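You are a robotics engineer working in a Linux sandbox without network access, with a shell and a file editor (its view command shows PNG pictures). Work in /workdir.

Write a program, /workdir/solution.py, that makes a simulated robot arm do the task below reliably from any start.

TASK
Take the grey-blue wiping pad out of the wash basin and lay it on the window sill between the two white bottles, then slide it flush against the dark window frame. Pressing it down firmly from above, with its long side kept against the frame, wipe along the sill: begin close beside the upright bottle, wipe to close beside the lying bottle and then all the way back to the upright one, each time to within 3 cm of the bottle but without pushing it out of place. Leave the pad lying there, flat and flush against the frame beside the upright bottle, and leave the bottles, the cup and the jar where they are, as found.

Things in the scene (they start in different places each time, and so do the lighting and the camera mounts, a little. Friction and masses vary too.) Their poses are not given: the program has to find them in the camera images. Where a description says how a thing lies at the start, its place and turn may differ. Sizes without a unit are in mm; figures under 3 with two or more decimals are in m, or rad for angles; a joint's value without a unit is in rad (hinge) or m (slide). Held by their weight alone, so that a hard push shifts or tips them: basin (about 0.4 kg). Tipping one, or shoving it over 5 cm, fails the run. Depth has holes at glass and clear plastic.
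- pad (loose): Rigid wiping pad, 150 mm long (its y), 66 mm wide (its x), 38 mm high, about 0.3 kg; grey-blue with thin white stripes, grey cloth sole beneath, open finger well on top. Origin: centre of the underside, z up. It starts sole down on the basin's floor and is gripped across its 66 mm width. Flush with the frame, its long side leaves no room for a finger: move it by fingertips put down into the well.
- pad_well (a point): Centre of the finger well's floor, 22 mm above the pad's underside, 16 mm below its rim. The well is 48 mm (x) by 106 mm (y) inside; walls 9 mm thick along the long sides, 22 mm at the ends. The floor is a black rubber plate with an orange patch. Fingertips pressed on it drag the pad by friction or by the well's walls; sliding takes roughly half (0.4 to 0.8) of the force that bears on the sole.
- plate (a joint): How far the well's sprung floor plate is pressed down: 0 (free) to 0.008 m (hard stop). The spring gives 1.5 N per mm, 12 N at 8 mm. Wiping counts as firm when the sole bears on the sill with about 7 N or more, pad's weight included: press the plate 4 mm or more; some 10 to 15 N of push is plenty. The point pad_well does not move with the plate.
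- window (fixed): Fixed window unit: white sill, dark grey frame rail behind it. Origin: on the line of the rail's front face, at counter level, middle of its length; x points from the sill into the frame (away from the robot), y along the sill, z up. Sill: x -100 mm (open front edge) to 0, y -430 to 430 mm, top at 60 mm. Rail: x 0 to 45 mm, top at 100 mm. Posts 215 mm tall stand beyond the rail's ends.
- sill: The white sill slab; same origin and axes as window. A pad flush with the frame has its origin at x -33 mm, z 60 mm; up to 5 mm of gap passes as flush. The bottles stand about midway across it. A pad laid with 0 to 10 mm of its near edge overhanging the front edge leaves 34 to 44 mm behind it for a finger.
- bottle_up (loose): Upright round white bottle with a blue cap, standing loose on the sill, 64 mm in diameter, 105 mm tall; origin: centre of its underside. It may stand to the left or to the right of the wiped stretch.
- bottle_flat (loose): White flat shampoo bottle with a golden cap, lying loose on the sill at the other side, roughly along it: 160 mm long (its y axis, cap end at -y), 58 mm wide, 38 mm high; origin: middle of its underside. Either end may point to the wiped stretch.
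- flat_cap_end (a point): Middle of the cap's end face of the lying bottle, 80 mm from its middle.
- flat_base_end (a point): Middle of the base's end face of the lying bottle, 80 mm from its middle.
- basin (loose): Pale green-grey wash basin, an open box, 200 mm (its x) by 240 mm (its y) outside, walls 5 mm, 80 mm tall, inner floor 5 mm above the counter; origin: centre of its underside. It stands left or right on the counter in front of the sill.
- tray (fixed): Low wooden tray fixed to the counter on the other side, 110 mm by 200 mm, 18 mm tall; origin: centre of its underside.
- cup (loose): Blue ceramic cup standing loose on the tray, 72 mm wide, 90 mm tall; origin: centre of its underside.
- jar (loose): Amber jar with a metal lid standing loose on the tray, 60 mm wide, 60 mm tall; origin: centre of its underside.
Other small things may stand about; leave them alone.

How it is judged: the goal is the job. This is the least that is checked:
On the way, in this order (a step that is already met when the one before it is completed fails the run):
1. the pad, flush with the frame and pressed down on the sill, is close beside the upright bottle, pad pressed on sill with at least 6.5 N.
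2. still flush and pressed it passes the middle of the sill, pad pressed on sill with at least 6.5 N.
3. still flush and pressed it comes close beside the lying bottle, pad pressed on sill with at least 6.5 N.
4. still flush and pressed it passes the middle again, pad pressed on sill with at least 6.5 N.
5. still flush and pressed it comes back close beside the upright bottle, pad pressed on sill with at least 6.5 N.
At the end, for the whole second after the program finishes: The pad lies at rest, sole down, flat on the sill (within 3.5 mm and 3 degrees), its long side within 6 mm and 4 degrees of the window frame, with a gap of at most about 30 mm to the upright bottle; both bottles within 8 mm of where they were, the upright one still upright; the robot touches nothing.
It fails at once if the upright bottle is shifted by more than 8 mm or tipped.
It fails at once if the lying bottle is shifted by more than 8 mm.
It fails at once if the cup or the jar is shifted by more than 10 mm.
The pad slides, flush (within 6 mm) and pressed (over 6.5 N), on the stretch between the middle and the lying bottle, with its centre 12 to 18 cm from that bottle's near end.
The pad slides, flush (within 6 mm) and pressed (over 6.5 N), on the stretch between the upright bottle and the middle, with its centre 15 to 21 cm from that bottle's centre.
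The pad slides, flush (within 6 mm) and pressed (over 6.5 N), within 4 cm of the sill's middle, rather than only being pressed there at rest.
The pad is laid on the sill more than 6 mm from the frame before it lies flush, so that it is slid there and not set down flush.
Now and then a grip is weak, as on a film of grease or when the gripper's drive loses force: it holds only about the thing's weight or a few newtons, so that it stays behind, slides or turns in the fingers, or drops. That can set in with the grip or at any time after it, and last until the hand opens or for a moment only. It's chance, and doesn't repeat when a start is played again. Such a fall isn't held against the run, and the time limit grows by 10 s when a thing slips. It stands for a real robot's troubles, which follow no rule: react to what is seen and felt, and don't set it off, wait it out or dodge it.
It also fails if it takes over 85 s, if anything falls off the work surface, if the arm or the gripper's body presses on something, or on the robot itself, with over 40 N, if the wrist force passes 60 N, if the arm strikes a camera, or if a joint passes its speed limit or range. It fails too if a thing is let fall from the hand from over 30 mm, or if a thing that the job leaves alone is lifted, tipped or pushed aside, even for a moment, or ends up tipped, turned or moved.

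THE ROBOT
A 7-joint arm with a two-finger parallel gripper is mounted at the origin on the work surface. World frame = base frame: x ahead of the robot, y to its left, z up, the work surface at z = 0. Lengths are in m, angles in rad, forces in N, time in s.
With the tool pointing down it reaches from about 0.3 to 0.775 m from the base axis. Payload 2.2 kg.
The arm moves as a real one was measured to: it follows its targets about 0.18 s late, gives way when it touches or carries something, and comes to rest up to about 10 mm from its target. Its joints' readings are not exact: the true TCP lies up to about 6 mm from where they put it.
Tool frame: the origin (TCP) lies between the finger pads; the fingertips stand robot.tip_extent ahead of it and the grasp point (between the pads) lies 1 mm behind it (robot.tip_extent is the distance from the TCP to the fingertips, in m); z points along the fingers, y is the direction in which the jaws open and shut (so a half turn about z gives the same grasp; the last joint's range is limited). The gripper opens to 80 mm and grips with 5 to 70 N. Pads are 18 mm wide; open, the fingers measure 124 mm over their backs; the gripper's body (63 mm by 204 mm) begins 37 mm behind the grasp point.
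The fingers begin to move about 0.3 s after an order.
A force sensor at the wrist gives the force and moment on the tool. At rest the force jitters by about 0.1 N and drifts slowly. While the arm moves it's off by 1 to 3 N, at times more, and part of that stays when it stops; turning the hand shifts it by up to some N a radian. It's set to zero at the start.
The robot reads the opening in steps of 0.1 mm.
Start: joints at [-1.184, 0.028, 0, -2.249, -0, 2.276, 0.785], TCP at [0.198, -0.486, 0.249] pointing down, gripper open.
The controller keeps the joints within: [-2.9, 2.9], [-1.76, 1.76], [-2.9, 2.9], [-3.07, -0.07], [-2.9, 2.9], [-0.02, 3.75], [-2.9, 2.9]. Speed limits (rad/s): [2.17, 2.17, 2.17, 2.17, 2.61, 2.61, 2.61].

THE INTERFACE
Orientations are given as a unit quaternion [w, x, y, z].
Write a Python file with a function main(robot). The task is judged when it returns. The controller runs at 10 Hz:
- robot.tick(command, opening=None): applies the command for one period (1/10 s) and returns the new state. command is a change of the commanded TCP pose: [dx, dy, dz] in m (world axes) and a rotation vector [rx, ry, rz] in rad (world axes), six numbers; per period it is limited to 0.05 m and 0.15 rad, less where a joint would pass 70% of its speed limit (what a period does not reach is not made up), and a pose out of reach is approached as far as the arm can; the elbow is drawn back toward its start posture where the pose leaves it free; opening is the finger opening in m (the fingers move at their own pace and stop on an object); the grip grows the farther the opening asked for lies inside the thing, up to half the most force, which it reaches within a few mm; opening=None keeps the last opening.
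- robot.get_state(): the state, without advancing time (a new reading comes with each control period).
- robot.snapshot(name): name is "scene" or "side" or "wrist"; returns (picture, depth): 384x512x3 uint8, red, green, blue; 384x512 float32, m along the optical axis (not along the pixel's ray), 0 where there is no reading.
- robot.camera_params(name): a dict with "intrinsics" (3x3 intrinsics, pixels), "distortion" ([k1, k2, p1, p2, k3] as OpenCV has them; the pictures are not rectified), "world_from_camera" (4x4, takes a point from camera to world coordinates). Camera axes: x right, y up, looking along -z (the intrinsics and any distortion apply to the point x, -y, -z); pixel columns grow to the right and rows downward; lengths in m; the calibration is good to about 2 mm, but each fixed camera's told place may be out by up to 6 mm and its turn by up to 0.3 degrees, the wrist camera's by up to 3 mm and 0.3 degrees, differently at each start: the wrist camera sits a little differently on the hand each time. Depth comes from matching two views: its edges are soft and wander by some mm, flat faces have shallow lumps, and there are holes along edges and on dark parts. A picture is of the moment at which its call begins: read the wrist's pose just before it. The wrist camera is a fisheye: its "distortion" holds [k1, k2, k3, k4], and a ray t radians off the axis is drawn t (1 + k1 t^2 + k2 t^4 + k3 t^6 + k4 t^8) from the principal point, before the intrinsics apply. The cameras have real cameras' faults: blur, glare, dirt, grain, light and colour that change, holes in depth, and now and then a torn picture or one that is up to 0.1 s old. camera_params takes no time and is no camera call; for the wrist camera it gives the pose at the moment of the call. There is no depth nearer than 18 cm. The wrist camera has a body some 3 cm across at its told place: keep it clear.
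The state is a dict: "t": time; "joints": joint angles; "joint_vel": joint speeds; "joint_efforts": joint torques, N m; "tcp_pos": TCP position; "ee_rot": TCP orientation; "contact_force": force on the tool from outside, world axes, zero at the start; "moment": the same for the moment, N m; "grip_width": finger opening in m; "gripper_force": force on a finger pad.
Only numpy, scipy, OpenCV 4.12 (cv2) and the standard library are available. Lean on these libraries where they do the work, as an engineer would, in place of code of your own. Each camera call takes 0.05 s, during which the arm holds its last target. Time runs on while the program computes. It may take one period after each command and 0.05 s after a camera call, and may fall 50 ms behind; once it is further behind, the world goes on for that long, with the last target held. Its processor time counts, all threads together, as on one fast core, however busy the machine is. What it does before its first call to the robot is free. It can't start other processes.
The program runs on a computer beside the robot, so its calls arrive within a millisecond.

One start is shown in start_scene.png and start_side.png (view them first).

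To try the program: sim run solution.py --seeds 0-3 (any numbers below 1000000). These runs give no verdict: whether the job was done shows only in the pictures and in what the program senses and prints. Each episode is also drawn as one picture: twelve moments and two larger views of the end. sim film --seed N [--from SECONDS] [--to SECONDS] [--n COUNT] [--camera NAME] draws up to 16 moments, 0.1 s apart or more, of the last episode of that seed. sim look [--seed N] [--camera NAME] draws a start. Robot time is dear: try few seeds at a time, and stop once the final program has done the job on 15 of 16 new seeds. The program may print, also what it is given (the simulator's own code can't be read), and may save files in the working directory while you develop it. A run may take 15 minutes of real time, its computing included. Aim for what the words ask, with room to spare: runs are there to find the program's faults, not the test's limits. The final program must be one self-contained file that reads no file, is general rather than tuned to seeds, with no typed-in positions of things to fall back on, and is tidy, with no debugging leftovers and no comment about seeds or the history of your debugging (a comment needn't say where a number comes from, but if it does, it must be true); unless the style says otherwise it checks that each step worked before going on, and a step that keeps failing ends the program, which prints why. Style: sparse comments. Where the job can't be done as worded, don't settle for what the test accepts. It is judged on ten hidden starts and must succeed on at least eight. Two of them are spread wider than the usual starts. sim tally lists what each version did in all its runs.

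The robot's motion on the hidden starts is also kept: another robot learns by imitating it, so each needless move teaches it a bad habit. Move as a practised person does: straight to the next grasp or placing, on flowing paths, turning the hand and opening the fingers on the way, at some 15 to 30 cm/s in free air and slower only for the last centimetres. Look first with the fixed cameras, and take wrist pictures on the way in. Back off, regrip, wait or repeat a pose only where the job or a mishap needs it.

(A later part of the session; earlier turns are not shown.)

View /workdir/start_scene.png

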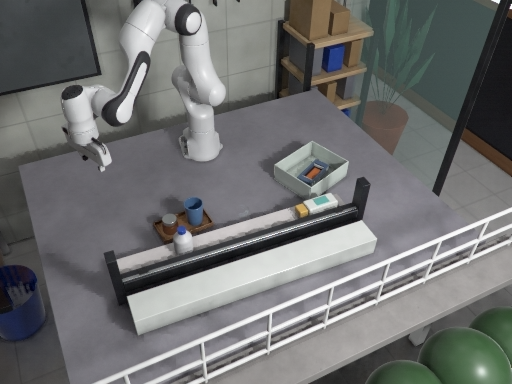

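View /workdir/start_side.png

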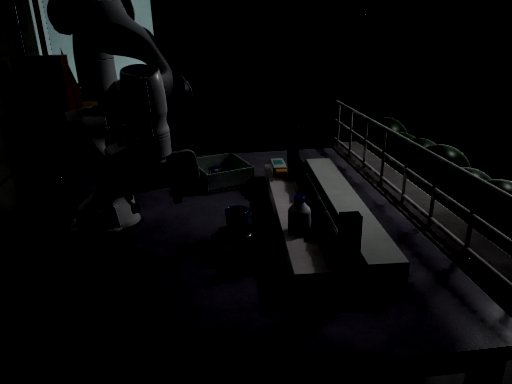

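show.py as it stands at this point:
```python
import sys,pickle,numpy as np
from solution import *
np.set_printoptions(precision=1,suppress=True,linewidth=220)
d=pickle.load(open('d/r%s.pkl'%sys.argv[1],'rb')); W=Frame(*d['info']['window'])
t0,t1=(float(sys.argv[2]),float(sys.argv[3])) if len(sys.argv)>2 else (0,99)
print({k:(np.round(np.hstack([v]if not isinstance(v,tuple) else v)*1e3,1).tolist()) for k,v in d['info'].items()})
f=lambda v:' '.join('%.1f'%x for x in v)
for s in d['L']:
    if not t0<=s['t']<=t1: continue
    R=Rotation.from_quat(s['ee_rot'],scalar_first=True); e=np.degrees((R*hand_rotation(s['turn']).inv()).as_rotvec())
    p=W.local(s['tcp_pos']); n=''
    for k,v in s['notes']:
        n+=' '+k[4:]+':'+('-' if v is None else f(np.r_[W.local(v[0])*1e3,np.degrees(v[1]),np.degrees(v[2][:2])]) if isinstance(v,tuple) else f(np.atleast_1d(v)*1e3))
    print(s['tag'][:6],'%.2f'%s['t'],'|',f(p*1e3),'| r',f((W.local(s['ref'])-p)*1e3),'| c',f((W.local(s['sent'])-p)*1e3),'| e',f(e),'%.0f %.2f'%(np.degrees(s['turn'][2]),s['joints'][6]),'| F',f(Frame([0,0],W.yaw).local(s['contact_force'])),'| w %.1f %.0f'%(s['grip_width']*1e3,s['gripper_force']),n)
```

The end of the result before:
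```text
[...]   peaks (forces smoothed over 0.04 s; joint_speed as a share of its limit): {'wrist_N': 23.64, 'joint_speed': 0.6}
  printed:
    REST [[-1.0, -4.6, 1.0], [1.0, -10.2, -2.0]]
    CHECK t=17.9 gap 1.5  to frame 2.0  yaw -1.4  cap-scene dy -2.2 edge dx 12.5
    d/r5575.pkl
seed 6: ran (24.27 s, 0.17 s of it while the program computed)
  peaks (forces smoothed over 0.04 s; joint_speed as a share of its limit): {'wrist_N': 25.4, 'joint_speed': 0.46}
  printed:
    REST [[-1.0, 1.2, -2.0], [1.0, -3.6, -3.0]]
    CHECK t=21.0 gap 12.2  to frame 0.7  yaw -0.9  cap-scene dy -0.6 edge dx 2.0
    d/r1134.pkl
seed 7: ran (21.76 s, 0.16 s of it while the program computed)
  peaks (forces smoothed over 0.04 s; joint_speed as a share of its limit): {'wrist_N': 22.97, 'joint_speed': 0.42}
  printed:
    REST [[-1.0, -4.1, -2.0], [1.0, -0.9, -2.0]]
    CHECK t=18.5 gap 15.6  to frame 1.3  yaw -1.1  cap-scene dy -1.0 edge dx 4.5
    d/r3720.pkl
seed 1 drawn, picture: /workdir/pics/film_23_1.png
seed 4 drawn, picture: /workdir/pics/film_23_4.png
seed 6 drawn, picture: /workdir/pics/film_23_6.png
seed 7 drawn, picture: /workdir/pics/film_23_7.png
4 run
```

```bash
cd /workdir; python3 show.py 5575 1.2 17.9 | cut -c1-175
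```

```bash
cd /workdir; python3 show.py 2265 12.5 18.2 | cut -c1-175;  python3 show.py 1134 4 16 | cut -c1-130 | awk 'NR%3==0'
```

```text
{'tip': [8.0], 'window': [641.7, -38.8, -66.4], 'side': [1000.0], 'home_y': [144.0], 'far_y': [-88.9], 'sill_yaw': [-1637.2], 'hang': [39.3], 'unloaded': [-64.0, 1501.3, 411.2
grasp 1.22 | -305.1 -377.6 231.4 | r 24.6 26.9 -8.1 | c 19.3 31.7 -6.0 | e 0.6 0.3 11.1 -102 1.47 | F 0.4 1.1 0.2 | w 80.0 0 
grasp 1.32 | -289.7 -359.5 228.0 | r 22.8 21.8 -13.3 | c 16.0 25.4 -11.1 | e 0.3 0.2 9.7 -106 1.62 | F 0.5 2.6 -0.5 | w 80.0 0 
grasp 1.42 | -277.8 -344.2 223.4 | r 22.3 17.2 -19.6 | c 14.9 19.6 -17.7 | e 0.1 0.1 8.1 -110 1.74 | F 1.4 1.9 -0.0 | w 80.0 0  patch:-219.8 -313.7 27.0 -25.3 0.0 0.0
grasp 1.57 | -265.2 -326.6 214.6 | r 31.6 5.9 -31.7 | c 24.9 7.1 -31.0 | e -0.1 -0.2 4.4 -112 1.89 | F -0.9 2.5 0.3 | w 80.0 0  patch:-219.8 -313.3 27.0 -25.4 0.0 0.0
grasp 1.72 | -251.8 -317.0 199.1 | r 28.4 1.9 -42.2 | c 23.9 1.3 -44.0 | e -0.3 -0.6 3.3 -115 2.00 | F -0.8 2.1 0.7 | w 80.0 0  patch:-220.0 -312.6 27.0 -25.1 0.0 0.0
grasp 1.87 | -241.0 -310.2 172.3 | r 20.9 -3.0 -47.2 | c 20.2 -5.5 -52.0 | e -0.3 -0.5 0.6 -115 2.09 | F 0.5 3.5 0.1 | w 80.0 0  patch:-219.8 -311.8 27.0 -25.3 0.0 0.0
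grasp 2.02 | -232.7 -306.5 139.5 | r 12.8 -6.3 -43.0 | c 16.0 -10.7 -48.6 | e -0.1 -0.3 -0.6 -115 2.15 | F -1.1 3.3 0.7 | w 80.0 0  patch:-219.8 -311.2 27.0 -25.3 0.0 0.0
grasp 2.17 | -227.7 -307.0 107.0 | r 7.9 -5.1 -30.4 | c 14.1 -11.9 -36.4 | e 0.2 -0.2 -1.0 -115 2.18 | F -0.8 2.8 -0.0 | w 80.0 0  patch:-219.9 -310.2 27.0 -25.5 0.0 0.0
grasp 2.32 | -224.4 -309.5 81.4 | r 4.6 -2.0 -15.8 | c 12.5 -10.2 -21.5 | e 0.5 -0.1 -1.0 -115 2.19 | F -1.2 3.7 -0.3 | w 80.0 0  patch:-219.7 -309.3 27.0 -25.0 0.0 0.0
grasp 2.47 | -221.6 -311.4 65.8 | r 1.7 0.9 -0.8 | c 10.5 -7.6 -5.3 | e 0.6 0.0 -0.9 -115 2.20 | F -0.2 2.3 -0.5 | w 80.0 0  patch:-219.7 -308.8 27.0 -25.3 0.0 0.0
grasp 2.62 | -219.0 -312.0 61.2 | r -0.6 2.8 0.8 | c 8.3 -5.4 -2.4 | e 0.5 0.0 -0.7 -115 2.20 | F -0.2 2.5 0.1 | w 80.0 0 
grasp 2.72 | -217.6 -311.8 61.6 | r -2.0 2.6 -2.6 | c 6.2 -5.1 -4.6 | e 0.3 0.0 -0.6 -115 2.20 | F -0.7 3.0 0.2 | w 80.0 0 
grasp 2.82 | -216.8 -311.4 61.5 | r -2.9 2.1 -5.5 | c 4.5 -5.1 -7.5 | e 0.2 0.0 -0.4 -115 2.20 | F -0.3 3.0 0.5 | w 80.0 0 
grasp 2.92 | -216.4 -311.2 60.8 | r -3.3 1.9 -5.8 | c 3.3 -4.8 -8.3 | e 0.0 0.0 -0.3 -115 2.20 | F -0.3 3.2 0.4 | w 80.0 0 
grasp 3.02 | -216.5 -311.1 59.1 | r -3.1 1.9 -4.1 | c 2.5 -4.3 -7.6 | e -0.1 0.0 -0.3 -115 2.20 | F -0.7 2.7 0.1 | w 80.0 0 
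grasp 3.12 | -216.9 -311.2 57.1 | r -2.7 1.9 -5.1 | c 2.2 -3.8 -9.4 | e -0.1 0.1 -0.3 -115 2.20 | F -0.6 3.0 0.6 | w 80.0 0 
grasp 3.22 | -217.4 -311.2 54.8 | r -2.3 2.0 -5.8 | c 2.0 -3.2 -10.3 | e -0.1 0.1 -0.3 -115 2.20 | F 0.0 3.1 0.5 | w 80.0 0 
grasp 3.32 | -217.8 -311.1 51.8 | r -1.8 1.8 -5.8 | c 1.9 -2.9 -10.4 | e -0.2 0.1 -0.3 -115 2.20 | F 0.2 2.7 1.0 | w 80.0 0 
grasp 3.42 | -218.2 -310.7 48.5 | r -1.4 1.4 -5.5 | c 1.9 -2.8 -10.2 | e -0.2 0.2 -0.2 -115 2.20 | F 0.3 2.6 0.1 | w 80.0 0 
grasp 3.52 | -218.7 -310.3 45.2 | r -1.0 1.0 -5.2 | c 2.1 -2.9 -9.8 | e -0.2 0.2 -0.2 -115 2.20 | F -0.6 3.0 0.7 | w 80.0 0 
grasp 3.62 | -217.7 -310.9 44.3 | r -1.9 1.6 -7.3 | c 1.0 -2.2 -11.9 | e -0.4 -0.1 -0.2 -115 2.20 | F -1.1 3.8 3.8 | w 80.0 0 
grasp 3.72 | -217.2 -311.2 44.0 | r -2.4 2.0 -5.0 | c -0.3 -1.2 -9.6 | e -0.6 -0.3 -0.2 -115 2.20 | F -1.4 3.6 4.6 | w 80.0 0 
grasp 3.82 | -217.2 -311.3 44.0 | r -2.5 2.1 -5.0 | c -0.4 -1.1 -9.6 | e -0.6 -0.3 -0.2 -115 2.20 | F -1.7 3.8 4.8 | w 80.0 0 
grasp 3.92 | -217.2 -311.3 43.9 | r -2.5 2.1 -4.9 | c -0.3 -1.1 -9.6 | e -0.7 -0.2 -0.1 -115 2.20 | F -2.0 3.9 5.5 | w 80.0 0 
grasp 4.02 | -217.2 -311.4 43.9 | r -2.5 2.1 -4.9 | c -0.3 -1.1 -9.6 | e -0.7 -0.2 -0.1 -115 2.20 | F -1.9 3.9 6.0 | w 73.8 0 
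grasp 4.12 | -217.2 -311.4 43.9 | r -2.5 2.1 -4.9 | c -0.3 -1.1 -9.6 | e -0.7 -0.2 -0.1 -115 2.20 | F 0.5 2.4 4.2 | w 65.7 35 
carry 4.22 | -217.2 -311.4 43.9 | r -0.0 0.0 3.3 | c 2.1 -3.2 -1.3 | e -0.7 -0.2 -0.1 -115 2.20 | F -0.6 3.1 4.9 | w 65.7 35 
carry 4.32 | -217.0 -311.4 44.0 | r -0.2 0.0 12.9 | c 2.0 -3.2 8.3 | e -0.7 -0.2 -0.2 -115 2.20 | F -0.8 3.7 1.4 | w 65.7 35 
carry 4.42 | -217.2 -311.1 44.6 | r 0.0 -0.3 28.6 | c 2.1 -3.5 24.7 | e -0.5 -0.1 -0.4 -115 2.20 | F -0.1 3.0 -3.0 | w 65.7 35 
carry 4.52 | -218.5 -311.0 48.3 | r 1.3 -0.4 47.2 | c 3.4 -3.7 46.0 | e -0.0 0.4 -0.6 -115 2.19 | F -0.7 3.7 -4.9 | w 65.7 35 
carry 4.62 | -218.3 -312.6 60.7 | r 1.2 1.3 55.8 | c 3.9 -2.1 59.8 | e 0.2 0.8 -0.6 -115 2.18 | F -0.3 3.5 -5.5 | w 65.7 35 
carry 4.72 | -216.7 -315.4 82.7 | r 0.9 6.8 50.6 | c 3.8 4.0 58.6 | e 0.1 0.9 -0.9 -115 2.17 | F 0.3 2.2 -4.9 | w 65.7 35 
carry 4.82 | -214.2 -316.5 109.4 | r 1.8 14.6 35.5 | c 4.2 13.3 47.0 | e -0.1 0.7 -1.1 -115 2.16 | F -0.1 1.7 -1.0 | w 65.7 35 
carry 4.92 | -210.6 -313.6 134.1 | r 3.8 22.8 17.8 | c 5.1 23.8 30.5 | e -0.3 0.4 -1.2 -114 2.15 | F -0.9 2.6 -1.3 | w 65.7 35 
carry 5.02 | -205.2 -305.4 152.2 | r 6.9 31.3 2.1 | c 6.8 34.2 12.9 | e -0.4 0.2 -1.1 -114 2.15 | F -0.5 1.6 -1.5 | w 65.7 35 
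carry 5.12 | -198.4 -290.8 160.8 | r 11.6 39.4 -6.5 | c 9.8 43.9 0.9 | e -0.2 -0.0 -0.8 -113 2.15 | F -0.5 1.1 -2.1 | w 65.7 35 
carry 5.22 | -190.6 -269.8 160.7 | r 16.5 43.4 -6.4 | c 13.1 48.7 -1.6 | e 0.1 0.0 -0.3 -111 2.16 | F 0.2 1.4 -2.7 | w 65.7 35 
carry 5.32 | -182.3 -243.9 156.7 | r 20.8 42.4 -2.4 | c 16.5 47.5 1.5 | e 0.6 0.4 -0.3 -110 2.19 | F -0.2 2.0 -3.1 | w 65.7 35 
carry 5.42 | -172.3 -216.1 154.1 | r 23.5 39.6 0.2 | c 19.5 43.4 4.5 | e 0.9 0.7 -0.6 -109 2.23 | F -1.5 2.4 -4.3 | w 65.7 35 
carry 5.52 | -161.1 -189.2 154.0 | r 25.0 37.6 0.3 | c 21.6 39.4 5.0 | e 1.0 0.5 -1.1 -107 2.27 | F -0.0 3.0 -4.2 | w 65.7 35 
carry 5.62 | -150.8 -163.3 154.7 | r 27.3 36.8 -0.4 | c 24.7 36.2 4.2 | e 0.9 0.2 -1.8 -106 2.30 | F 0.3 2.8 -2.8 | w 65.7 35 
carry 5.72 | -141.9 -138.6 155.5 | r 31.0 37.0 -1.2 | c 30.1 34.3 3.1 | e 0.9 -0.0 -2.3 -104 2.34 | F -0.4 1.5 -1.5 | w 65.7 35 
carry 5.82 | -131.7 -115.6 156.8 | r 33.3 39.1 -2.5 | c 35.4 34.4 1.3 | e 0.7 -0.2 -2.6 -103 2.37 | F -1.5 1.0 -2.2 | w 65.7 35 
carry 5.92 | -118.9 -93.3 157.9 | r 31.1 42.7 -3.6 | c 36.6 36.9 -0.7 | e 0.3 -0.6 -2.7 -101 2.41 | F -1.1 0.8 -3.4 | w 65.7 35 
carry 6.02 | -105.0 -70.4 157.8 | r 25.6 46.5 -3.5 | c 33.5 40.5 -1.8 | e 0.1 -1.0 -2.7 -100 2.44 | F -0.2 1.4 -2.0 | w 65.7 35 
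carry 6.12 | -92.3 -46.0 156.4 | r 19.1 49.4 -2.1 | c 28.6 43.6 -1.2 | e 0.1 -0.9 -2.7 -98 2.47 | F -0.4 1.3 -3.7 | w 65.7 35 
carry 6.22 | -82.0 -19.8 154.4 | r 12.5 51.0 -0.1 | c 23.0 45.7 0.6 | e 0.2 -0.7 -2.5 -97 2.50 | F 0.7 2.2 -3.2 | w 65.7 35 
carry 6.32 | -74.4 7.6 152.6 | r 6.3 50.7 1.7 | c 17.2 45.8 2.8 | e 0.3 -0.4 -2.3 -96 2.53 | F -0.6 1.0 -3.3 | w 65.7 35 
carry 6.42 | -69.6 35.4 151.5 | r 1.6 46.3 2.7 | c 12.5 41.8 4.7 | e 0.3 -0.1 -1.9 -95 2.56 | F 0.9 1.7 -3.7 | w 65.7 35 
carry 6.52 | -67.5 61.8 151.4 | r -0.5 39.3 2.6 | c 10.1 35.0 5.4 | e 0.3 0.0 -1.4 -95 2.59 | F 0.3 2.9 -3.1 | w 65.7 35 
carry 6.62 | -67.1 85.0 152.0 | r -0.9 31.4 -1.4 | c 9.4 26.9 2.1 | e 0.2 0.1 -1.0 -94 2.62 | F -0.4 2.8 -3.2 | w 65.7 35 
carry 6.72 | -67.6 103.7 152.1 | r -0.4 22.0 -8.9 | c 9.7 17.4 -5.1 | e 0.2 0.2 -0.7 -94 2.64 | F -0.4 2.9 -2.6 | w 65.7 35 
carry 6.82 | -68.7 117.5 149.7 | r 0.7 12.4 -18.0 | c 10.8 7.5 -14.4 | e 0.2 0.3 -0.4 -94 2.66 | F -0.3 3.4 -2.8 | w 65.7 35 
carry 6.92 | -70.4 124.8 143.2 | r 2.4 5.2 -22.5 | c 13.0 0.2 -19.7 | e -0.0 0.7 -0.2 -94 2.67 | F -0.3 3.2 -1.6 | w 65.7 35 
carry 7.02 | -70.9 126.7 133.1 | r 2.9 3.3 -19.5 | c 14.5 -1.3 -17.8 | e -0.1 0.9 -0.2 -94 2.68 | F 0.4 2.4 -2.5 | w 65.7 35 
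carry 7.12 | -70.2 125.6 121.6 | r 2.2 4.4 -10.3 | c 14.6 0.8 -9.5 | e -0.1 1.0 -0.2 -94 2.68 | F -0.1 1.4 -4.0 | w 65.7 35 
carry 7.22 | -68.9 124.3 112.1 | r 0.9 5.7 -3.8 | c 13.6 3.7 -2.9 | e -0.1 0.9 -0.4 -94 2.68 | F -0.3 0.8 -3.7 | w 65.7 35 
carry 7.32 | -67.5 124.3 106.4 | r -0.5 5.7 -1.1 | c 12.2 5.4 1.2 | e -0.1 0.8 -0.4 -94 2.68 | F 0.4 1.2 -2.8 | w 65.7 35 
carry 7.42 | -66.6 125.7 103.8 | r -1.4 4.3 -1.5 | c 10.8 5.4 2.3 | e -0.2 0.5 -0.3 -94 2.68 | F -0.3 1.6 -3.4 | w 65.7 35 
carry 7.52 | -66.2 127.6 102.9 | r -1.8 2.4 -3.6 | c 9.9 4.3 1.0 | e -0.3 0.3 -0.0 -94 2.68 | F -0.9 1.4 -3.0 | w 65.7 35 
carry 7.62 | -65.9 129.2 102.4 | r -2.1 0.7 -6.1 | c 9.1 2.8 -1.6 | e -0.4 0.1 0.2 -94 2.68 | F -0.4 1.7 -2.7 | w 65.7 35 
carry 7.72 | -65.7 130.1 101.1 | r -2.3 -0.1 -7.8 | c 8.4 1.9 -4.0 | e -0.5 -0.0 0.3 -94 2.68 | F -0.2 1.6 -2.5 | w 65.7 35 
carry 7.82 | -65.2 130.2 99.7 | r -2.8 -0.2 -9.4 | c 7.2 1.6 -6.6 | e -0.6 -0.2 0.3 -94 2.68 | F 0.5 1.6 -1.4 | w 65.7 35 
carry 7.92 | -64.4 130.1 99.5 | r -3.6 -0.2 -12.2 | c 5.5 1.6 -10.7 | e -0.6 -0.4 0.4 -94 2.68 | F -1.7 2.1 2.7 | w 65.7 35 
releas 8.02 | -63.8 130.1 99.4 | r -4.2 -0.1 -10.1 | c 3.8 1.6 -8.6 | e -0.7 -0.6 0.4 -94 2.68 | F -2.3 1.9 4.2 | w 65.7 35 
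releas 8.12 | -63.7 130.1 99.3 | r -4.3 -0.1 -10.0 | c 3.7 1.6 -8.5 | e -0.8 -0.6 0.4 -94 2.68 | F -2.8 1.2 7.4 | w 65.7 35 
releas 8.22 | -63.6 130.1 99.3 | r -4.4 -0.2 -10.0 | c 3.6 1.6 -8.5 | e -0.7 -0.6 0.2 -94 2.68 | F -2.0 1.6 7.3 | w 65.7 35 
releas 8.32 | -64.1 129.8 97.9 | r -3.9 0.2 -8.6 | c 4.1 2.0 -7.1 | e -0.6 -0.5 -0.1 -94 2.68 | F -0.0 2.1 0.3 | w 71.9 0 
releas 8.42 | -64.9 129.3 95.7 | r 0.8 0.5 5.6 | c 8.8 2.3 7.1 | e -0.5 -0.2 -0.4 -94 2.68 | F -0.9 1.6 -0.6 | w 77.2 0 
releas 8.52 | -63.8 129.3 96.5 | r -0.3 0.4 13.6 | c 8.1 2.5 16.2 | e -0.3 -0.3 -0.8 -94 2.68 | F -1.5 1.4 -0.7 | w 77.9 0 
releas 8.62 | -60.5 130.1 100.6 | r -3.6 -0.3 16.2 | c 4.5 1.9 19.8 | e -0.1 -0.6 -1.1 -94 2.68 | F -0.2 1.2 -0.6 | w 78.0 0 
releas 8.72 | -58.3 130.6 107.3 | r -5.8 -0.8 12.1 | c 0.5 1.1 16.7 | e 0.0 -0.7 -1.3 -94 2.68 | F -0.5 2.1 -0.2 | w 78.0 0 
releas 8.82 | -57.9 130.9 114.5 | r -6.2 -1.1 5.5 | c -1.8 0.5 10.9 | e 0.0 -0.6 -1.2 -94 2.67 | F -0.3 1.7 0.1 | w 78.0 0 
releas 8.92 | -58.2 131.2 119.8 | r -5.8 -1.4 0.2 | c -3.0 -0.1 5.8 | e -0.0 -0.5 -1.0 -94 2.67 | F -0.4 1.8 0.3 | w 78.0 0  patch:-64.0 132.0 82.0 -3.7 0.0 0.0
enter_ 9.07 | -58.9 131.5 122.7 | r -5.1 0.5 -2.8 | c -3.7 1.3 2.0 | e -0.0 -0.4 -0.8 -94 2.66 | F -0.3 1.5 0.4 | w 78.0 0  pad_on_sill:128.5
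enter_ 9.22 | -59.7 132.4 122.5 | r -4.3 -0.4 -2.5 | c -4.4 -0.2 1.2 | e -0.1 -0.2 -0.5 -94 2.65 | F -0.3 1.7 0.5 | w 71.9 0  pad_on_sill:128.4
enter_ 9.37 | -60.1 133.1 122.3 | r -3.9 -1.1 -2.3 | c -5.1 -1.1 0.8 | e -0.1 -0.1 -0.3 -94 2.65 | F -0.4 1.5 0.3 | w 57.3 0  pad_on_sill:128.1
enter_ 9.52 | -60.3 132.9 122.1 | r -3.7 -0.9 -2.1 | c -6.1 -1.3 0.3 | e -0.0 -0.1 -0.2 -94 2.64 | F -0.2 1.4 0.4 | w 42.3 0  pad_on_sill:128.9
enter_ 9.67 | -60.9 132.5 121.5 | r -3.1 -0.6 -1.5 | c -6.6 -1.2 0.3 | e -0.0 -0.0 -0.1 -94 2.64 | F 0.1 1.5 0.5 | w 27.4 0  pad_on_sill:128.5
enter_ 9.82 | -62.0 132.2 120.5 | r -2.0 -0.2 -3.9 | c -6.3 -0.9 -2.4 | e -0.1 0.1 -0.1 -94 2.64 | F 0.1 1.2 0.2 | w 12.3 0 
enter_ 9.92 | -63.2 131.9 119.3 | r -0.8 0.1 -12.4 | c -5.5 -0.7 -10.9 | e -0.1 0.3 -0.0 -94 2.64 | F -0.3 1.3 0.7 | w 2.9 0 
enter_ 10.02 | -65.6 131.3 116.6 | r 1.6 0.6 -20.7 | c -3.0 0.0 -19.5 | e -0.2 0.6 -0.0 -94 2.64 | F -0.6 1.1 0.7 | w 0.5 0 
enter_ 10.12 | -67.4 131.1 110.7 | r 3.4 0.9 -20.7 | c -0.2 0.5 -21.0 | e -0.2 0.7 0.0 -94 2.64 | F -0.8 1.4 0.4 | w 0.5 0 
enter_ 10.22 | -68.2 131.2 101.9 | r 4.1 0.8 -16.9 | c 1.8 0.7 -19.5 | e -0.1 0.6 0.1 -94 2.64 | F -0.3 2.4 0.8 | w 0.5 0 
enter_ 10.32 | -68.3 131.3 92.6 | r 4.3 0.7 -12.6 | c 1.9 0.6 -15.2 | e -0.1 0.6 0.1 -94 2.64 | F -0.4 1.5 -0.9 | w 0.5 0 
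enter_ 10.42 | -68.2 131.3 86.4 | r 4.2 0.6 -11.4 | c 1.8 0.6 -13.9 | e -0.0 0.4 0.1 -94 2.64 | F -4.2 1.1 7.7 | w 0.5 4 
enter_ 10.52 | -67.4 131.5 86.0 | r 3.4 0.5 -13.9 | c 1.0 0.4 -16.4 | e 0.0 0.2 0.0 -94 2.64 | F -3.8 0.8 9.1 | w 0.5 4 
enter_ 10.62 | -66.7 131.7 86.3 | r 2.6 0.3 -16.3 | c 0.3 0.2 -18.8 | e 0.0 -0.0 0.0 -94 2.64 | F -3.8 1.0 8.8 | w 0.5 4 
enter_ 10.72 | -66.4 131.7 86.1 | r 2.3 0.2 -18.4 | c -0.0 0.2 -21.0 | e 0.0 -0.1 0.0 -94 2.63 | F -3.8 0.6 8.9 | w 0.5 4 
enter_ 10.82 | -66.3 131.8 85.3 | r 2.3 0.2 -19.9 | c -0.1 0.1 -22.5 | e 0.0 -0.2 -0.0 -94 2.63 | F -4.2 0.7 10.0 | w 0.5 5 
make_f 10.92 | -66.3 131.8 84.5 | r 7.3 3.2 -20.1 | c 4.9 3.1 -22.7 | e 0.0 -0.2 -0.0 -94 2.63 | F -4.5 0.7 11.2 | w 0.5 6 
make_f 11.02 | -66.3 131.8 84.2 | r 12.3 6.1 -20.5 | c 9.9 6.0 -23.1 | e -0.0 -0.2 -0.0 -94 2.63 | F -4.3 -0.2 12.5 | w 0.5 6 
make_f 11.12 | -65.7 132.2 84.4 | r 16.7 8.8 -20.9 | c 14.3 8.7 -23.5 | e -0.1 -0.2 -0.0 -94 2.63 | F -4.8 -0.6 11.8 | w 0.5 6 
make_f 11.22 | -63.0 133.6 84.6 | r 19.0 10.3 -21.7 | c 16.6 10.3 -24.2 | e -0.0 -0.5 0.0 -94 2.63 | F -4.6 -0.6 11.3 | w 0.5 5 
make_f 11.32 | -58.4 136.1 84.5 | r 19.4 10.8 -22.2 | c 17.0 10.7 -24.7 | e 0.1 -0.8 0.1 -94 2.63 | F -4.5 -0.7 10.9 | w 0.5 6 
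make_f 11.42 | -53.4 138.9 84.3 | r 19.4 9.1 -22.8 | c 17.1 9.0 -25.4 | e 0.1 -0.9 0.1 -94 2.63 | F -4.3 -0.6 11.6 | w 0.5 6 
make_f 11.52 | -48.6 141.2 84.3 | r 19.6 6.7 -23.3 | c 17.2 6.7 -25.9 | e 0.1 -0.8 0.1 -94 2.63 | F -4.2 -0.0 11.4 | w 0.5 6 
make_f 11.62 | -43.8 142.9 84.3 | r 19.8 5.0 -23.9 | c 17.5 4.9 -26.5 | e 0.1 -0.6 0.1 -94 2.63 | F -5.2 0.3 12.6 | w 0.5 6 
make_f 11.72 | -39.0 144.2 84.3 | r 20.0 3.8 -24.2 | c 17.6 3.7 -26.7 | e 0.1 -0.5 -0.0 -94 2.63 | F -4.6 1.0 12.8 | w 0.5 6 
make_f 11.82 | -34.1 145.1 84.3 | r 20.1 2.9 -24.4 | c 17.7 2.8 -26.9 | e 0.1 -0.3 -0.1 -94 2.63 | F -4.8 0.6 12.9 | w 0.5 6 
make_f 11.92 | -29.1 145.7 84.4 | r 20.1 2.2 -24.6 | c 17.7 2.2 -27.1 | e 0.1 -0.2 -0.1 -94 2.63 | F -7.0 1.0 14.5 | w 0.5 7 
make_f 12.02 | -27.2 146.0 84.5 | r 23.2 2.0 -24.4 | c 20.8 1.9 -26.9 | e 0.1 0.4 -0.2 -94 2.63 | F -9.2 0.4 12.5 | w 0.5 6 
make_f 12.12 | -26.8 146.0 84.6 | r 27.8 2.0 -24.7 | c 25.4 1.9 -27.3 | e -0.0 1.1 -0.1 -94 2.63 | F -13.4 -0.0 16.1 | w 0.5 8 
make_f 12.22 | -26.5 145.9 84.7 | r 30.5 2.0 -24.0 | c 28.1 2.0 -26.6 | e -0.1 1.7 -0.1 -94 2.62 | F -16.3 -0.1 17.4 | w 0.5 9 
stroke 12.32 | -26.4 145.8 84.7 | r 11.4 -12.8 -22.8 | c 9.0 -12.9 -25.4 | e -0.2 2.1 -0.0 -94 2.62 | F -15.9 1.5 17.3 | w 0.5 8  pad_on_sill:143.8
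stroke 12.47 | -26.6 145.3 84.5 | r 9.6 -30.4 -21.5 | c 7.2 -30.5 -24.0 | e 0.1 1.8 0.2 -94 2.61 | F -13.6 6.4 18.9 | w 0.5 9  pad_on_sill:143.3
stroke 12.62 | -26.7 144.2 84.4 | r 7.8 -51.8 -19.7 | c 5.4 -51.9 -22.3 | e 0.7 0.9 0.6 -94 2.59 | F -12.4 11.8 17.9 | w 0.5 9  pad_on_sill:143.2
stroke 12.77 | -26.9 130.9 84.4 | r 6.4 -61.0 -18.3 | c 4.0 -61.1 -20.9 | e 0.8 0.3 0.7 -94 2.57 | F -12.0 11.6 17.2 | w 0.5 8  pad_on_sill:129.9
stroke 12.92 | -26.9 104.7 84.3 | r 5.0 -57.3 -17.2 | c 2.6 -57.3 -19.7 | e 0.6 0.1 0.4 -94 2.53 | F -11.5 9.6 16.3 | w 0.5 8  pad_on_sill:103.7
stroke 13.07 | -27.0 76.7 84.3 | r 3.8 -51.7 -16.3 | c 1.4 -51.8 -18.9 | e 0.3 0.0 0.1 -94 2.49 | F -10.0 9.5 15.4 | w 0.5 8  pad_on_sill:75.7
stroke 13.22 | -27.1 51.2 84.3 | r 2.9 -48.7 -15.7 | c 0.5 -48.8 -18.3 | e 0.0 -0.1 0.0 -94 2.46 | F -9.0 9.2 13.7 | w 0.5 7  pad_on_sill:50.2
stroke 13.37 | -27.2 27.4 84.3 | r 2.3 -47.5 -15.6 | c -0.1 -47.5 -18.2 | e -0.1 -0.2 -0.0 -94 2.42 | F -9.1 9.4 14.2 | w 0.5 7  pad_on_sill:26.4
stroke 13.52 | -27.3 4.0 84.3 | r 1.7 -46.5 -15.4 | c -0.7 -46.6 -17.9 | e -0.1 -0.2 -0.0 -94 2.38 | F -7.5 8.2 14.4 | w 0.5 7  pad_on_sill:3.0
stroke 13.67 | -27.4 -19.7 84.4 | r 1.4 -43.1 -15.1 | c -0.9 -43.2 -17.7 | e -0.1 -0.2 -0.1 -94 2.34 | F -6.6 8.1 12.3 | w 0.5 6  pad_on_sill:-19.7
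stroke 13.82 | -27.6 -43.8 84.8 | r 1.5 -35.6 -15.8 | c -0.9 -35.6 -18.4 | e -0.2 -0.5 -0.1 -94 2.30 | F -2.9 5.5 10.5 | w 0.5 5  pad_on_sill:-44.8
stroke 13.97 | -27.8 -64.4 85.4 | r 2.6 -27.6 -17.3 | c 0.2 -27.6 -19.9 | e -0.4 -0.8 -0.2 -94 2.27 | F -1.0 5.4 10.3 | w 0.5 5  pad_on_sill:-64.4
stroke 14.12 | -28.7 -79.6 85.8 | r 4.7 -21.4 -18.7 | c 2.3 -21.5 -21.2 | e -0.4 -1.0 -0.2 -94 2.24 | F 0.4 5.3 9.1 | w 0.5 5  pad_on_sill:-79.6
stroke 14.27 | -28.9 -89.4 85.9 | r 6.6 -14.8 -20.1 | c 4.2 -14.8 -22.6 | e -0.4 -1.1 -0.2 -94 2.23 | F -0.7 4.5 9.2 | w 0.5 5  pad_on_sill:-89.4
stroke 14.42 | -28.4 -94.1 84.9 | r 7.4 -10.1 -20.4 | c 5.1 -10.2 -22.9 | e -0.4 -1.1 -0.1 -94 2.22 | F -1.9 5.2 10.9 | w 0.5 5  pad_on_sill:-93.1
stroke 14.57 | -28.2 -94.5 84.4 | r 8.3 -9.7 -20.6 | c 6.0 -9.8 -23.1 | e -0.3 -0.9 -0.1 -94 2.22 | F -3.3 4.9 11.8 | w 0.5 6  pad_on_sill:-93.5
stroke 14.72 | -28.2 -94.4 84.4 | r 9.0 12.9 -21.0 | c 6.6 12.9 -23.6 | e -0.2 -0.5 -0.1 -94 2.22 | F -3.7 3.2 11.9 | w 0.5 6  pad_on_sill:-93.4
stroke 14.87 | -27.8 -93.1 84.4 | r 9.2 29.6 -21.5 | c 6.9 29.5 -24.1 | e -0.2 -0.5 0.0 -94 2.22 | F -2.7 -3.5 11.3 | w 0.5 6  pad_on_sill:-93.1
stroke 15.02 | -27.5 -85.8 84.2 | r 9.8 44.8 -22.0 | c 7.4 44.8 -24.5 | e -0.2 -0.3 0.6 -94 2.22 | F -8.1 -7.1 16.9 | w 0.5 9  pad_on_sill:-85.8
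stroke 15.17 | -27.3 -71.3 84.2 | r 9.1 52.8 -21.0 | c 6.7 52.7 -23.5 | e -0.1 0.2 0.9 -94 2.24 | F -10.5 -7.9 17.5 | w 0.5 9  pad_on_sill:-71.3
stroke 15.32 | -27.0 -49.6 84.3 | r 7.8 53.6 -19.8 | c 5.4 53.6 -22.4 | e -0.0 0.6 0.9 -94 2.27 | F -11.0 -7.3 17.7 | w 0.5 9  pad_on_sill:-49.6
stroke 15.47 | -26.9 -25.8 84.4 | r 6.4 52.4 -18.6 | c 4.0 52.3 -21.1 | e -0.0 0.9 0.8 -94 2.31 | F -13.1 -7.1 18.0 | w 0.5 9  pad_on_sill:-26.8
stroke 15.62 | -26.8 -2.1 84.4 | r 4.6 51.1 -17.2 | c 2.2 51.0 -19.8 | e 0.0 1.0 0.7 -94 2.35 | F -11.7 -7.0 16.6 | w 0.5 8  pad_on_sill:-2.1
stroke 15.77 | -27.0 23.8 84.6 | r 3.3 47.7 -16.5 | c 1.0 47.6 -19.0 | e 0.2 0.9 0.6 -94 2.39 | F -6.0 -4.6 11.2 | w 0.5 6  pad_on_sill:22.8
stroke 15.92 | -27.1 52.1 85.4 | r 3.5 41.9 -17.9 | c 1.1 41.9 -20.4 | e 0.3 0.4 0.6 -94 2.44 | F -3.1 -3.4 9.8 | w 0.5 5  pad_on_sill:51.1
stroke 16.07 | -27.3 77.9 86.1 | r 4.5 38.1 -19.7 | c 2.1 38.1 -22.3 | e 0.5 -0.3 0.5 -94 2.48 | F -1.8 -2.1 9.2 | w 0.5 4  pad_on_sill:76.9
stroke 16.22 | -28.1 100.8 85.8 | r 6.4 33.5 -20.6 | c 4.0 33.5 -23.2 | e 0.6 -0.7 0.4 -94 2.52 | F -0.8 -1.8 9.2 | w 0.5 5  pad_on_sill:99.8
stroke 16.37 | -27.4 120.1 85.4 | r 7.0 28.7 -21.5 | c 4.6 28.6 -24.1 | e 0.7 -0.9 0.2 -94 2.55 | F -1.0 -2.1 9.8 | w 0.5 5  pad_on_sill:118.1
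stroke 16.52 | -27.2 135.1 84.4 | r 8.1 24.4 -21.6 | c 5.7 24.3 -24.2 | e 0.7 -0.9 0.1 -94 2.58 | F -3.6 -3.7 13.0 | w 0.5 7  pad_on_sill:133.1
stroke 16.67 | -27.1 145.8 84.4 | r 8.6 20.6 -21.8 | c 6.3 20.6 -24.3 | e 0.7 -0.6 -0.1 -94 2.59 | F -3.6 -4.0 13.0 | w 0.5 6  pad_on_sill:143.8
stroke 16.82 | -27.0 153.3 84.4 | r 9.2 13.3 -21.9 | c 6.8 13.3 -24.5 | e 0.6 -0.2 -0.2 -94 2.61 | F -4.5 -3.5 13.1 | w 0.5 6  pad_on_sill:-
stroke 16.97 | -26.9 156.1 84.5 | r 9.5 10.5 -22.0 | c 7.1 10.4 -24.6 | e 0.6 0.1 -0.3 -94 2.62 | F -5.2 -4.0 13.1 | w 0.5 6  pad_on_sill:154.1
leave 17.12 | -26.9 156.1 84.6 | r -0.1 0.0 3.2 | c -2.4 -0.0 0.7 | e 0.5 0.2 -0.4 -94 2.62 | F -5.0 -2.5 11.6 | w 0.5 6 
leave 17.22 | -26.8 156.0 87.2 | r -0.2 0.1 10.3 | c -2.6 0.1 7.7 | e 0.5 0.2 -0.4 -94 2.62 | F -3.6 -0.7 7.6 | w 0.5 4 
leave 17.32 | -26.7 156.0 92.7 | r -0.2 0.1 21.0 | c -2.7 0.2 17.9 | e 0.5 0.3 -0.4 -94 2.62 | F -0.4 1.8 0.9 | w 0.5 0 
leave 17.42 | -26.5 156.7 98.8 | r -0.4 -0.6 32.9 | c -3.0 -0.5 29.3 | e 0.5 0.3 -0.3 -94 2.62 | F -0.2 1.0 -0.5 | w 0.5 0 
leave 17.52 | -26.4 157.7 109.2 | r -0.6 -1.5 36.5 | c -3.2 -1.8 35.0 | e 0.4 0.3 -0.2 -94 2.62 | F -0.8 2.1 -0.8 | w 0.5 0 
leave 17.62 | -26.2 158.3 124.5 | r -0.7 -2.2 31.3 | c -3.6 -3.1 33.2 | e 0.4 0.2 -0.1 -94 2.62 | F -0.2 1.0 0.1 | w 0.5 0 
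leave 17.72 | -26.2 158.4 141.7 | r -0.8 -2.3 20.4 | c -3.9 -3.9 24.5 | e 0.4 0.1 -0.1 -94 2.62 | F 0.7 2.1 0.4 | w 0.5 0 
leave 17.82 | -26.4 158.0 156.7 | r -0.5 -1.8 7.6 | c -3.8 -4.0 11.9 | e 0.3 -0.0 -0.1 -94 2.62 | F -0.6 0.9 1.6 | w 0.5 0
```

```text
{'tip': [8.0], 'window': [661.4, -17.5, 73.7], 'side': [-1000.0], 'home_y': [-161.6], 'far_y': [127.2], 'sill_yaw': [1644.5], 'hang': [39.3], 'unloaded': [-4059.9, 8085.7, 44.
stroke 12.52 | -39.5 -161.8 84.8 | r 2.5 12.9 -20.4 | c 9.9 9.9 -25.1 | e 0.4 2.1 0.0 94 -1.11 | F -19.7 11.7 17.2 | w 0.5 8  pad_on_sill:-156.8
stroke 12.67 | -39.7 -161.3 84.6 | r 0.6 30.4 -18.9 | c 8.0 27.3 -23.7 | e 0.1 1.7 0.1 94 -1.11 | F -17.5 5.3 18.7 | w 0.5 9  pad_on_sill:-154.3
stroke 12.82 | -39.8 -160.4 84.5 | r -1.2 52.0 -17.1 | c 6.1 48.9 -21.9 | e -0.5 0.6 0.3 94 -1.11 | F -15.7 -1.1 16.6 | w 0.5 8  pad_on_sill:-153.4
stroke 12.97 | -39.7 -148.9 84.4 | r -2.9 63.0 -16.0 | c 4.5 59.9 -20.8 | e -0.8 -0.2 1.0 94 -1.10 | F -15.4 -0.6 16.9 | w 0.5 8  pad_on_sill:-140.9
stroke 13.12 | -39.6 -125.1 84.4 | r -4.5 61.7 -14.9 | c 2.9 58.7 -19.6 | e -0.8 -0.4 1.3 94 -1.07 | F -14.3 1.6 15.5 | w 0.5 7  pad_on_sill:-121.1
stroke 13.27 | -39.4 -98.4 84.4 | r -5.8 57.5 -14.1 | c 1.6 54.5 -18.9 | e -0.8 -0.3 1.4 94 -1.03 | F -12.6 2.0 14.7 | w 0.5 7  pad_on_sill:-95.4
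stroke 13.42 | -39.4 -73.4 84.4 | r -6.7 55.0 -13.6 | c 0.7 51.9 -18.4 | e -0.7 -0.4 1.2 94 -1.00 | F -13.0 1.0 13.6 | w 0.5 7  pad_on_sill:-68.4
stroke 13.57 | -39.3 -49.7 84.4 | r -7.7 53.8 -13.4 | c -0.3 50.8 -18.2 | e -0.5 -0.4 1.0 94 -0.96 | F -12.1 1.2 14.4 | w 0.5 7  pad_on_sill:-48.7
stroke 13.72 | -39.2 -26.4 84.4 | r -8.4 53.0 -13.0 | c -1.0 49.9 -17.7 | e -0.3 -0.4 0.8 94 -0.92 | F -11.7 1.5 13.0 | w 0.5 7  pad_on_sill:-16.4
stroke 13.87 | -39.1 -2.8 84.4 | r -9.1 51.9 -13.0 | c -1.7 48.8 -17.7 | e -0.2 -0.4 0.7 94 -0.88 | F -10.3 1.8 13.0 | w 0.5 7  pad_on_sill:0.2
stroke 14.02 | -39.0 20.8 84.3 | r -9.4 50.7 -13.0 | c -2.0 47.7 -17.7 | e -0.0 -0.4 0.5 94 -0.84 | F -10.4 1.4 12.7 | w 0.5 7  pad_on_sill:25.8
stroke 14.17 | -38.9 44.3 84.3 | r -9.7 49.2 -13.1 | c -2.3 46.1 -17.8 | e 0.0 -0.4 0.4 94 -0.80 | F -9.6 2.3 15.0 | w 0.5 7  pad_on_sill:52.3
stroke 14.32 | -38.8 67.1 84.3 | r -9.8 44.6 -12.5 | c -2.4 41.5 -17.2 | e 0.1 -0.4 0.2 94 -0.76 | F -9.7 3.0 13.1 | w 0.5 6  pad_on_sill:73.1
stroke 14.47 | -38.8 88.6 84.5 | r -9.9 37.4 -12.7 | c -2.5 34.3 -17.4 | e 0.2 -0.5 0.2 94 -0.73 | F -7.7 5.1 11.0 | w 0.5 6  pad_on_sill:93.6
stroke 14.62 | -38.9 106.3 84.9 | r -9.4 30.0 -13.7 | c -2.0 26.9 -18.4 | e 0.3 -0.7 0.1 94 -0.70 | F -5.7 4.9 10.7 | w 0.5 5  pad_on_sill:110.3
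stroke 14.77 | -39.0 118.9 85.3 | r -8.4 23.7 -14.7 | c -1.0 20.7 -19.5 | e 0.3 -0.9 0.1 94 -0.68 | F -4.1 5.1 9.8 | w 0.5 5  pad_on_sill:124.9
stroke 14.92 | -39.4 126.8 85.4 | r -6.6 15.9 -15.9 | c 0.8 12.8 -20.6 | e 0.4 -1.0 -0.0 94 -0.66 | F -3.8 5.5 10.0 | w 0.5 5  pad_on_sill:130.8
stroke 15.07 | -39.4 129.2 85.6 | r -5.2 14.5 -17.0 | c 2.2 11.4 -21.7 | e 0.4 -1.0 -0.1 94 -0.66 | F -4.2 4.8 9.7 | w 0.5 5  pad_on_sill:129.2
stroke 15.22 | -39.3 129.0 85.4 | r -3.9 -12.8 -17.7 | c 3.5 -15.9 -22.5 | e 0.4 -1.0 -0.2 94 -0.66 | F -5.2 7.8 9.8 | w 0.5 5  pad_on_sill:129.0
stroke 15.37 | -38.9 126.6 85.2 | r -3.3 -28.4 -18.5 | c 4.1 -31.5 -23.2 | e 0.6 -0.9 -0.7 94 -0.66 | F -4.6 12.8 10.6 | w 0.5 5  pad_on_sill:129.6
stroke 15.52 | -38.7 115.1 84.6 | r -2.3 -39.4 -18.6 | c 5.1 -42.5 -23.3 | e 0.5 -0.7 -1.3 94 -0.67 | F -6.9 15.0 11.6 | w 0.5 6  pad_on_sill:122.1
stroke 15.67 | -38.6 95.2 84.3 | r -1.7 -42.0 -18.8 | c 5.7 -45.1 -23.5 | e 0.4 -0.3 -1.4 94 -0.70 | F -9.2 15.3 12.6 | w 0.5 7  pad_on_sill:98.2
stroke 15.82 | -38.7 72.0 84.4 | r -1.6 -41.3 -18.9 | c 5.8 -44.4 -23.7 | e 0.2 0.0 -1.3 94 -0.74 | F -8.4 14.2 10.9 | w 0.5 6  pad_on_sill:77.0
stroke 15.97 | -38.7 47.8 84.4 | r -1.3 -39.6 -19.6 | c 6.1 -42.7 -24.3 | e 0.1 0.1 -1.1 94 -0.78 | F -8.3 13.4 12.9 | w 0.5 6  pad_on_sill:55.8
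stroke 16.12 | -38.8 25.0 84.4 | r -0.9 -39.3 -19.6 | c 6.5 -42.4 -24.4 | e -0.0 0.2 -0.8 94 -0.82 | F -8.9 13.5 11.6 | w 0.5 6  pad_on_sill:29.0
stroke 16.27 | -38.9 3.0 84.4 | r -0.7 -39.8 -20.1 | c 6.7 -42.9 -24.8 | e -0.0 0.2 -0.6 94 -0.86 | F -8.1 15.5 12.1 | w 0.5 6  pad_on_sill:7.0
stroke 16.42 | -39.0 -19.2 84.4 | r -0.3 -40.1 -20.4 | c 7.1 -43.2 -25.1 | e -0.1 0.3 -0.4 94 -0.90 | F -8.9 14.5 12.6 | w 0.5 6  pad_on_sill:-16.2
stroke 16.57 | -39.1 -41.6 84.4 | r -0.0 -40.3 -20.5 | c 7.4 -43.3 -25.3 | e -0.1 0.3 -0.3 94 -0.94 | F -9.3 14.5 12.2 | w 0.5 6  pad_on_sill:-34.6
stroke 16.72 | -39.2 -64.0 84.4 | r 0.1 -40.3 -20.8 | c 7.5 -43.3 -25.5 | e -0.1 0.4 -0.2 94 -0.98 | F -9.1 14.7 12.6 | w 0.5 6  pad_on_sill:-61.0
stroke 16.87 | -39.4 -86.5 84.5 | r 0.3 -39.6 -21.0 | c 7.7 -42.7 -25.7 | e -0.1 0.4 -0.1 94 -1.02 | F -8.6 14.5 12.0 | w 0.5 6  pad_on_sill:-82.5
stroke 17.02 | -39.5 -108.6 84.5 | r 0.7 -35.9 -21.3 | c 8.1 -38.9 -26.0 | e -0.1 0.4 -0.1 94 -1.05 | F -8.5 14.2 13.2 | w 0.5 6  pad_on_sill:-104.6
stroke 17.17 | -39.6 -128.4 84.5 | r 1.0 -30.7 -21.3 | c 8.4 -33.8 -26.0 | e -0.0 0.4 -0.1 94 -1.08 | F -8.6 14.9 13.2 | w 0.5 7  pad_on_sill:-122.4
stroke 17.32 | -39.7 -144.1 84.5 | r 1.4 -25.7 -21.2 | c 8.7 -28.7 -26.0 | e 0.0 0.4 -0.1 94 -1.11 | F -9.2 14.0 12.6 | w 0.5 7  pad_on_sill:-138.1
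stroke 17.47 | -39.8 -155.6 84.6 | r 1.5 -21.7 -21.4 | c 8.9 -24.7 -26.1 | e 0.1 0.5 -0.0 94 -1.13 | F -9.6 14.6 13.9 | w 0.5 7  pad_on_sill:-146.6
stroke 17.62 | -39.8 -163.3 84.6 | r 1.5 -14.7 -21.2 | c 8.9 -17.8 -25.9 | e 0.1 0.5 0.1 94 -1.14 | F -10.7 15.0 13.8 | w 0.5 7  pad_on_sill:-153.3
stroke 17.77 | -39.8 -166.5 84.6 | r 1.2 -14.5 -20.9 | c 8.6 -17.6 -25.7 | e 0.2 0.5 0.1 94 -1.14 | F -11.0 15.3 14.1 | w 0.5 7  pad_on_sill:-157.5
leave 17.92 | -39.7 -167.3 84.7 | r -0.1 0.8 3.2 | c 7.3 -2.2 -1.5 | e 0.1 0.5 0.1 94 -1.15 | F -10.5 14.2 11.8 | w 0.5 6 
leave 18.02 | -39.6 -167.2 86.6 | r -0.2 0.7 11.0 | c 7.1 -1.9 6.2 | e 0.1 0.5 0.1 94 -1.15 | F -10.9 11.3 8.4 | w 0.5 4 
leave 18.12 | -38.8 -167.5 91.7 | r -1.0 1.0 22.1 | c 6.3 -1.5 17.1 | e 0.1 0.4 0.1 94 -1.15 | F -4.1 8.7 1.5 | w 0.5 1 
grasp 4.22 | -232.4 311.7 78.9 | r -1.7 0.1 -13.9 | c 5.4 7.1 -20.1 | e 0.4 1.0 1.2 79 0.07 | F -4.9 -5.6 -0.6 | w 80.0 0  patch:-
grasp 4.62 | -232.8 314.3 60.3 | r -2.4 -3.0 -1.3 | c 3.9 2.7 -3.0 | e 0.3 0.7 0.2 79 0.11 | F -5.1 -6.3 0.3 | w 80.0 0 
grasp 4.92 | -231.0 313.7 58.5 | r -4.1 -2.5 -5.5 | c -0.6 0.9 -7.8 | e -0.0 0.0 0.0 79 0.11 | F -4.8 -6.0 0.1 | w 80.0 0 
grasp 5.22 | -231.5 312.9 53.2 | r -3.7 -1.7 -3.2 | c -3.2 0.1 -7.4 | e -0.2 -0.1 0.1 79 0.11 | F -5.4 -6.1 -0.1 | w 80.0 0 
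grasp 5.52 | -232.7 312.2 46.6 | r -2.5 -1.0 -5.6 | c -4.7 -0.3 -9.5 | e -0.3 -0.3 0.2 79 0.11 | F -4.8 -6.0 0.8 | w 80.0 0 
grasp 5.82 | -232.3 312.3 43.2 | r -2.8 -1.1 -6.2 | c -6.9 -1.1 -10.1 | e -0.0 -0.8 0.3 79 0.11 | F -5.9 -6.4 5.0 | w 80.0 0 
grasp 6.12 | -232.5 313.3 43.2 | r -2.6 -2.1 -6.2 | c -6.7 -2.1 -10.1 | e 0.2 -0.8 -0.4 79 0.11 | F -5.4 -6.7 7.0 | w 73.8 0 
carry 6.42 | -232.6 314.2 43.6 | r -0.0 -0.6 12.7 | c -4.1 -0.8 8.9 | e 0.4 -0.7 -1.0 79 0.11 | F -3.9 -5.1 1.4 | w 65.7 35 
carry 6.72 | -234.9 311.0 59.2 | r 2.3 2.6 48.0 | c -0.1 3.7 52.4 | e -0.6 1.1 -1.0 79 0.07 | F -4.9 -5.8 -4.7 | w 65.7 35 
carry 7.02 | -227.7 314.3 119.9 | r -4.9 -8.1 20.7 | c -8.8 -7.3 33.7 | e -0.3 0.4 7.2 69 0.05 | F -5.0 -5.9 -2.4 | w 65.7 35 
carry 7.32 | -228.6 298.0 152.5 | r -4.0 -22.2 1.0 | c -12.6 -24.3 9.0 | e -0.0 0.3 12.2 53 0.19 | F -5.5 -3.7 -1.6 | w 65.7 35 
carry 7.62 | -235.1 260.4 151.4 | r 2.7 -19.0 2.1 | c -5.9 -21.0 10.3 | e -0.5 1.2 13.7 32 0.45 | F -5.8 -4.6 -4.9 | w 65.7 35 
carry 7.92 | -232.2 226.5 152.9 | r 7.3 -18.3 0.6 | c 0.9 -18.8 10.3 | e -0.2 0.8 14.3 10 0.76 | F -5.8 -2.7 -3.4 | w 65.7 35 
carry 8.22 | -220.8 195.0 154.7 | r 17.6 -12.6 -1.2 | c 12.6 -12.2 7.9 | e 0.0 0.2 14.5 -14 1.09 | F -4.4 -1.1 -4.0 | w 65.7 35 
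carry 8.52 | -203.1 173.0 159.1 | r 32.0 -1.8 -5.5 | c 34.4 1.5 1.5 | e 0.3 -0.8 13.9 -37 1.44 | F -4.5 -0.0 -2.7 | w 65.7 35 
carry 8.82 | -163.6 170.0 158.5 | r 26.8 -0.1 -5.0 | c 36.8 4.5 -3.8 | e 0.3 -1.3 12.7 -58 1.80 | F -2.1 -0.2 -3.2 | w 65.7 35 
carry 9.12 | -123.4 168.8 151.5 | r 20.8 1.1 2.0 | c 32.7 5.8 3.0 | e 0.2 -0.3 10.4 -76 2.12 | F -0.8 0.6 -3.6 | w 65.7 35 
carry 9.42 | -88.2 168.7 150.6 | r 16.4 1.2 -8.7 | c 27.4 7.4 -5.8 | e 0.1 0.0 7.3 -89 2.38 | F 2.0 -0.6 -3.6 | w 65.7 35 
carry 9.72 | -70.0 170.9 129.4 | r 2.0 -0.9 -16.9 | c 12.9 4.9 -15.3 | e -0.1 0.8 0.4 -91 2.52 | F 1.3 -1.1 -4.0 | w 65.7 35 
carry 10.02 | -67.3 170.2 104.8 | r -0.7 -0.3 -0.3 | c 10.7 5.2 3.7 | e -0.5 0.9 -0.7 -91 2.54 | F 1.2 -0.7 -4.1 | w 65.7 35 
carry 10.32 | -64.9 171.7 103.0 | r -3.1 -1.8 -7.5 | c 6.5 3.1 -2.2 | e -0.3 0.2 -0.6 -91 2.54 | F 1.0 -1.1 -3.2 | w 65.7 35 
carry 10.62 | -63.3 172.6 99.2 | r -4.7 -2.7 -12.7 | c 1.8 0.1 -10.9 | e -0.0 -0.3 -0.6 -91 2.54 | F -0.2 -1.0 2.8 | w 65.7 35 
releas 10.92 | -62.5 172.6 99.1 | r -5.5 -2.6 -10.5 | c -0.4 -0.5 -8.7 | e 0.3 -0.5 -0.7 -91 2.54 | F -0.5 -0.9 5.0 | w 65.7 35 
releas 11.22 | -63.2 172.6 96.1 | r 0.3 -0.2 13.7 | c 5.9 2.0 16.7 | e 0.4 -0.2 -0.7 -91 2.54 | F 1.6 -1.3 -0.1 | w 77.9 0 
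releas 11.52 | -59.3 175.6 114.5 | r -3.6 -3.2 5.2 | c -0.3 -2.9 11.2 | e 0.7 -0.5 -0.6 -91 2.54 | F 1.7 -0.8 0.9 | w 78.0 0 
enter_ 11.92 | -60.5 174.9 122.8 | r -4.2 0.5 -3.0 | c -3.7 -1.0 0.8 | e 0.4 -0.1 0.1 -91 2.54 | F 1.4 -0.9 0.4 | w 71.9 0  pad_on
enter_ 12.37 | -61.7 175.7 122.1 | r -3.0 -0.3 -2.3 | c -5.7 -2.1 -0.9 | e 0.2 0.0 0.6 -91 2.54 | F 1.4 -1.3 0.5 | w 27.4 0  pad_o
enter_ 12.72 | -66.4 174.7 116.9 | r 1.7 0.7 -21.1 | c -2.0 -1.0 -21.1 | e 0.0 0.6 0.6 -91 2.54 | F 0.5 -0.7 0.4 | w 0.5 0 
enter_ 13.02 | -68.6 174.4 91.3 | r 3.9 1.0 -11.3 | c 2.2 -0.1 -14.7 | e -0.1 0.6 0.1 -91 2.54 | F 1.4 -1.0 0.9 | w 0.5 1 
enter_ 13.32 | -66.5 174.9 86.3 | r 1.7 0.5 -15.9 | c 0.1 -0.6 -19.4 | e -0.0 -0.1 0.1 -91 2.55 | F -1.6 -1.9 8.4 | w 0.5 4 
make_f 13.62 | -66.1 175.0 85.6 | r 6.4 3.4 -20.1 | c 4.7 2.3 -23.6 | e 0.0 -0.2 0.0 -91 2.55 | F -2.5 -2.2 12.0 | w 0.5 6 
make_f 13.92 | -62.7 177.0 85.7 | r 17.9 10.4 -21.3 | c 16.2 9.3 -24.8 | e 0.0 -0.5 -0.0 -91 2.55 | F -2.6 -3.4 11.6 | w 0.5 6 
make_f 14.22 | -48.3 184.4 85.8 | r 18.6 5.6 -22.1 | c 16.9 4.4 -25.6 | e 0.2 -0.7 -0.0 -91 2.56 | F -2.7 -2.2 13.2 | w 0.5 7 
make_f 14.52 | -36.5 187.3 84.4 | r 21.7 2.6 -21.1 | c 20.1 1.4 -24.6 | e -0.0 0.2 0.0 -91 2.56 | F -10.4 -2.6 21.1 | w 0.5 11 
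stroke 14.82 | -34.3 187.3 84.6 | r 11.6 -13.0 -18.1 | c 9.9 -14.1 -21.6 | e -0.2 1.7 -0.1 -91 2.56 | F -13.2 -0.4 17.2 | w 0.5 9 
stroke 15.27 | -34.5 166.1 84.4 | r 6.7 -54.8 -14.7 | c 5.0 -55.9 -18.2 | e 0.4 0.7 -1.1 -91 2.54 | F -10.2 7.2 15.0 | w 0.5 8  pa
stroke 15.72 | -34.9 90.9 84.3 | r 3.5 -47.1 -13.3 | c 1.8 -48.2 -16.8 | e 0.4 -0.1 -1.0 -91 2.42 | F -8.3 5.7 14.4 | w 0.5 7  pad
```

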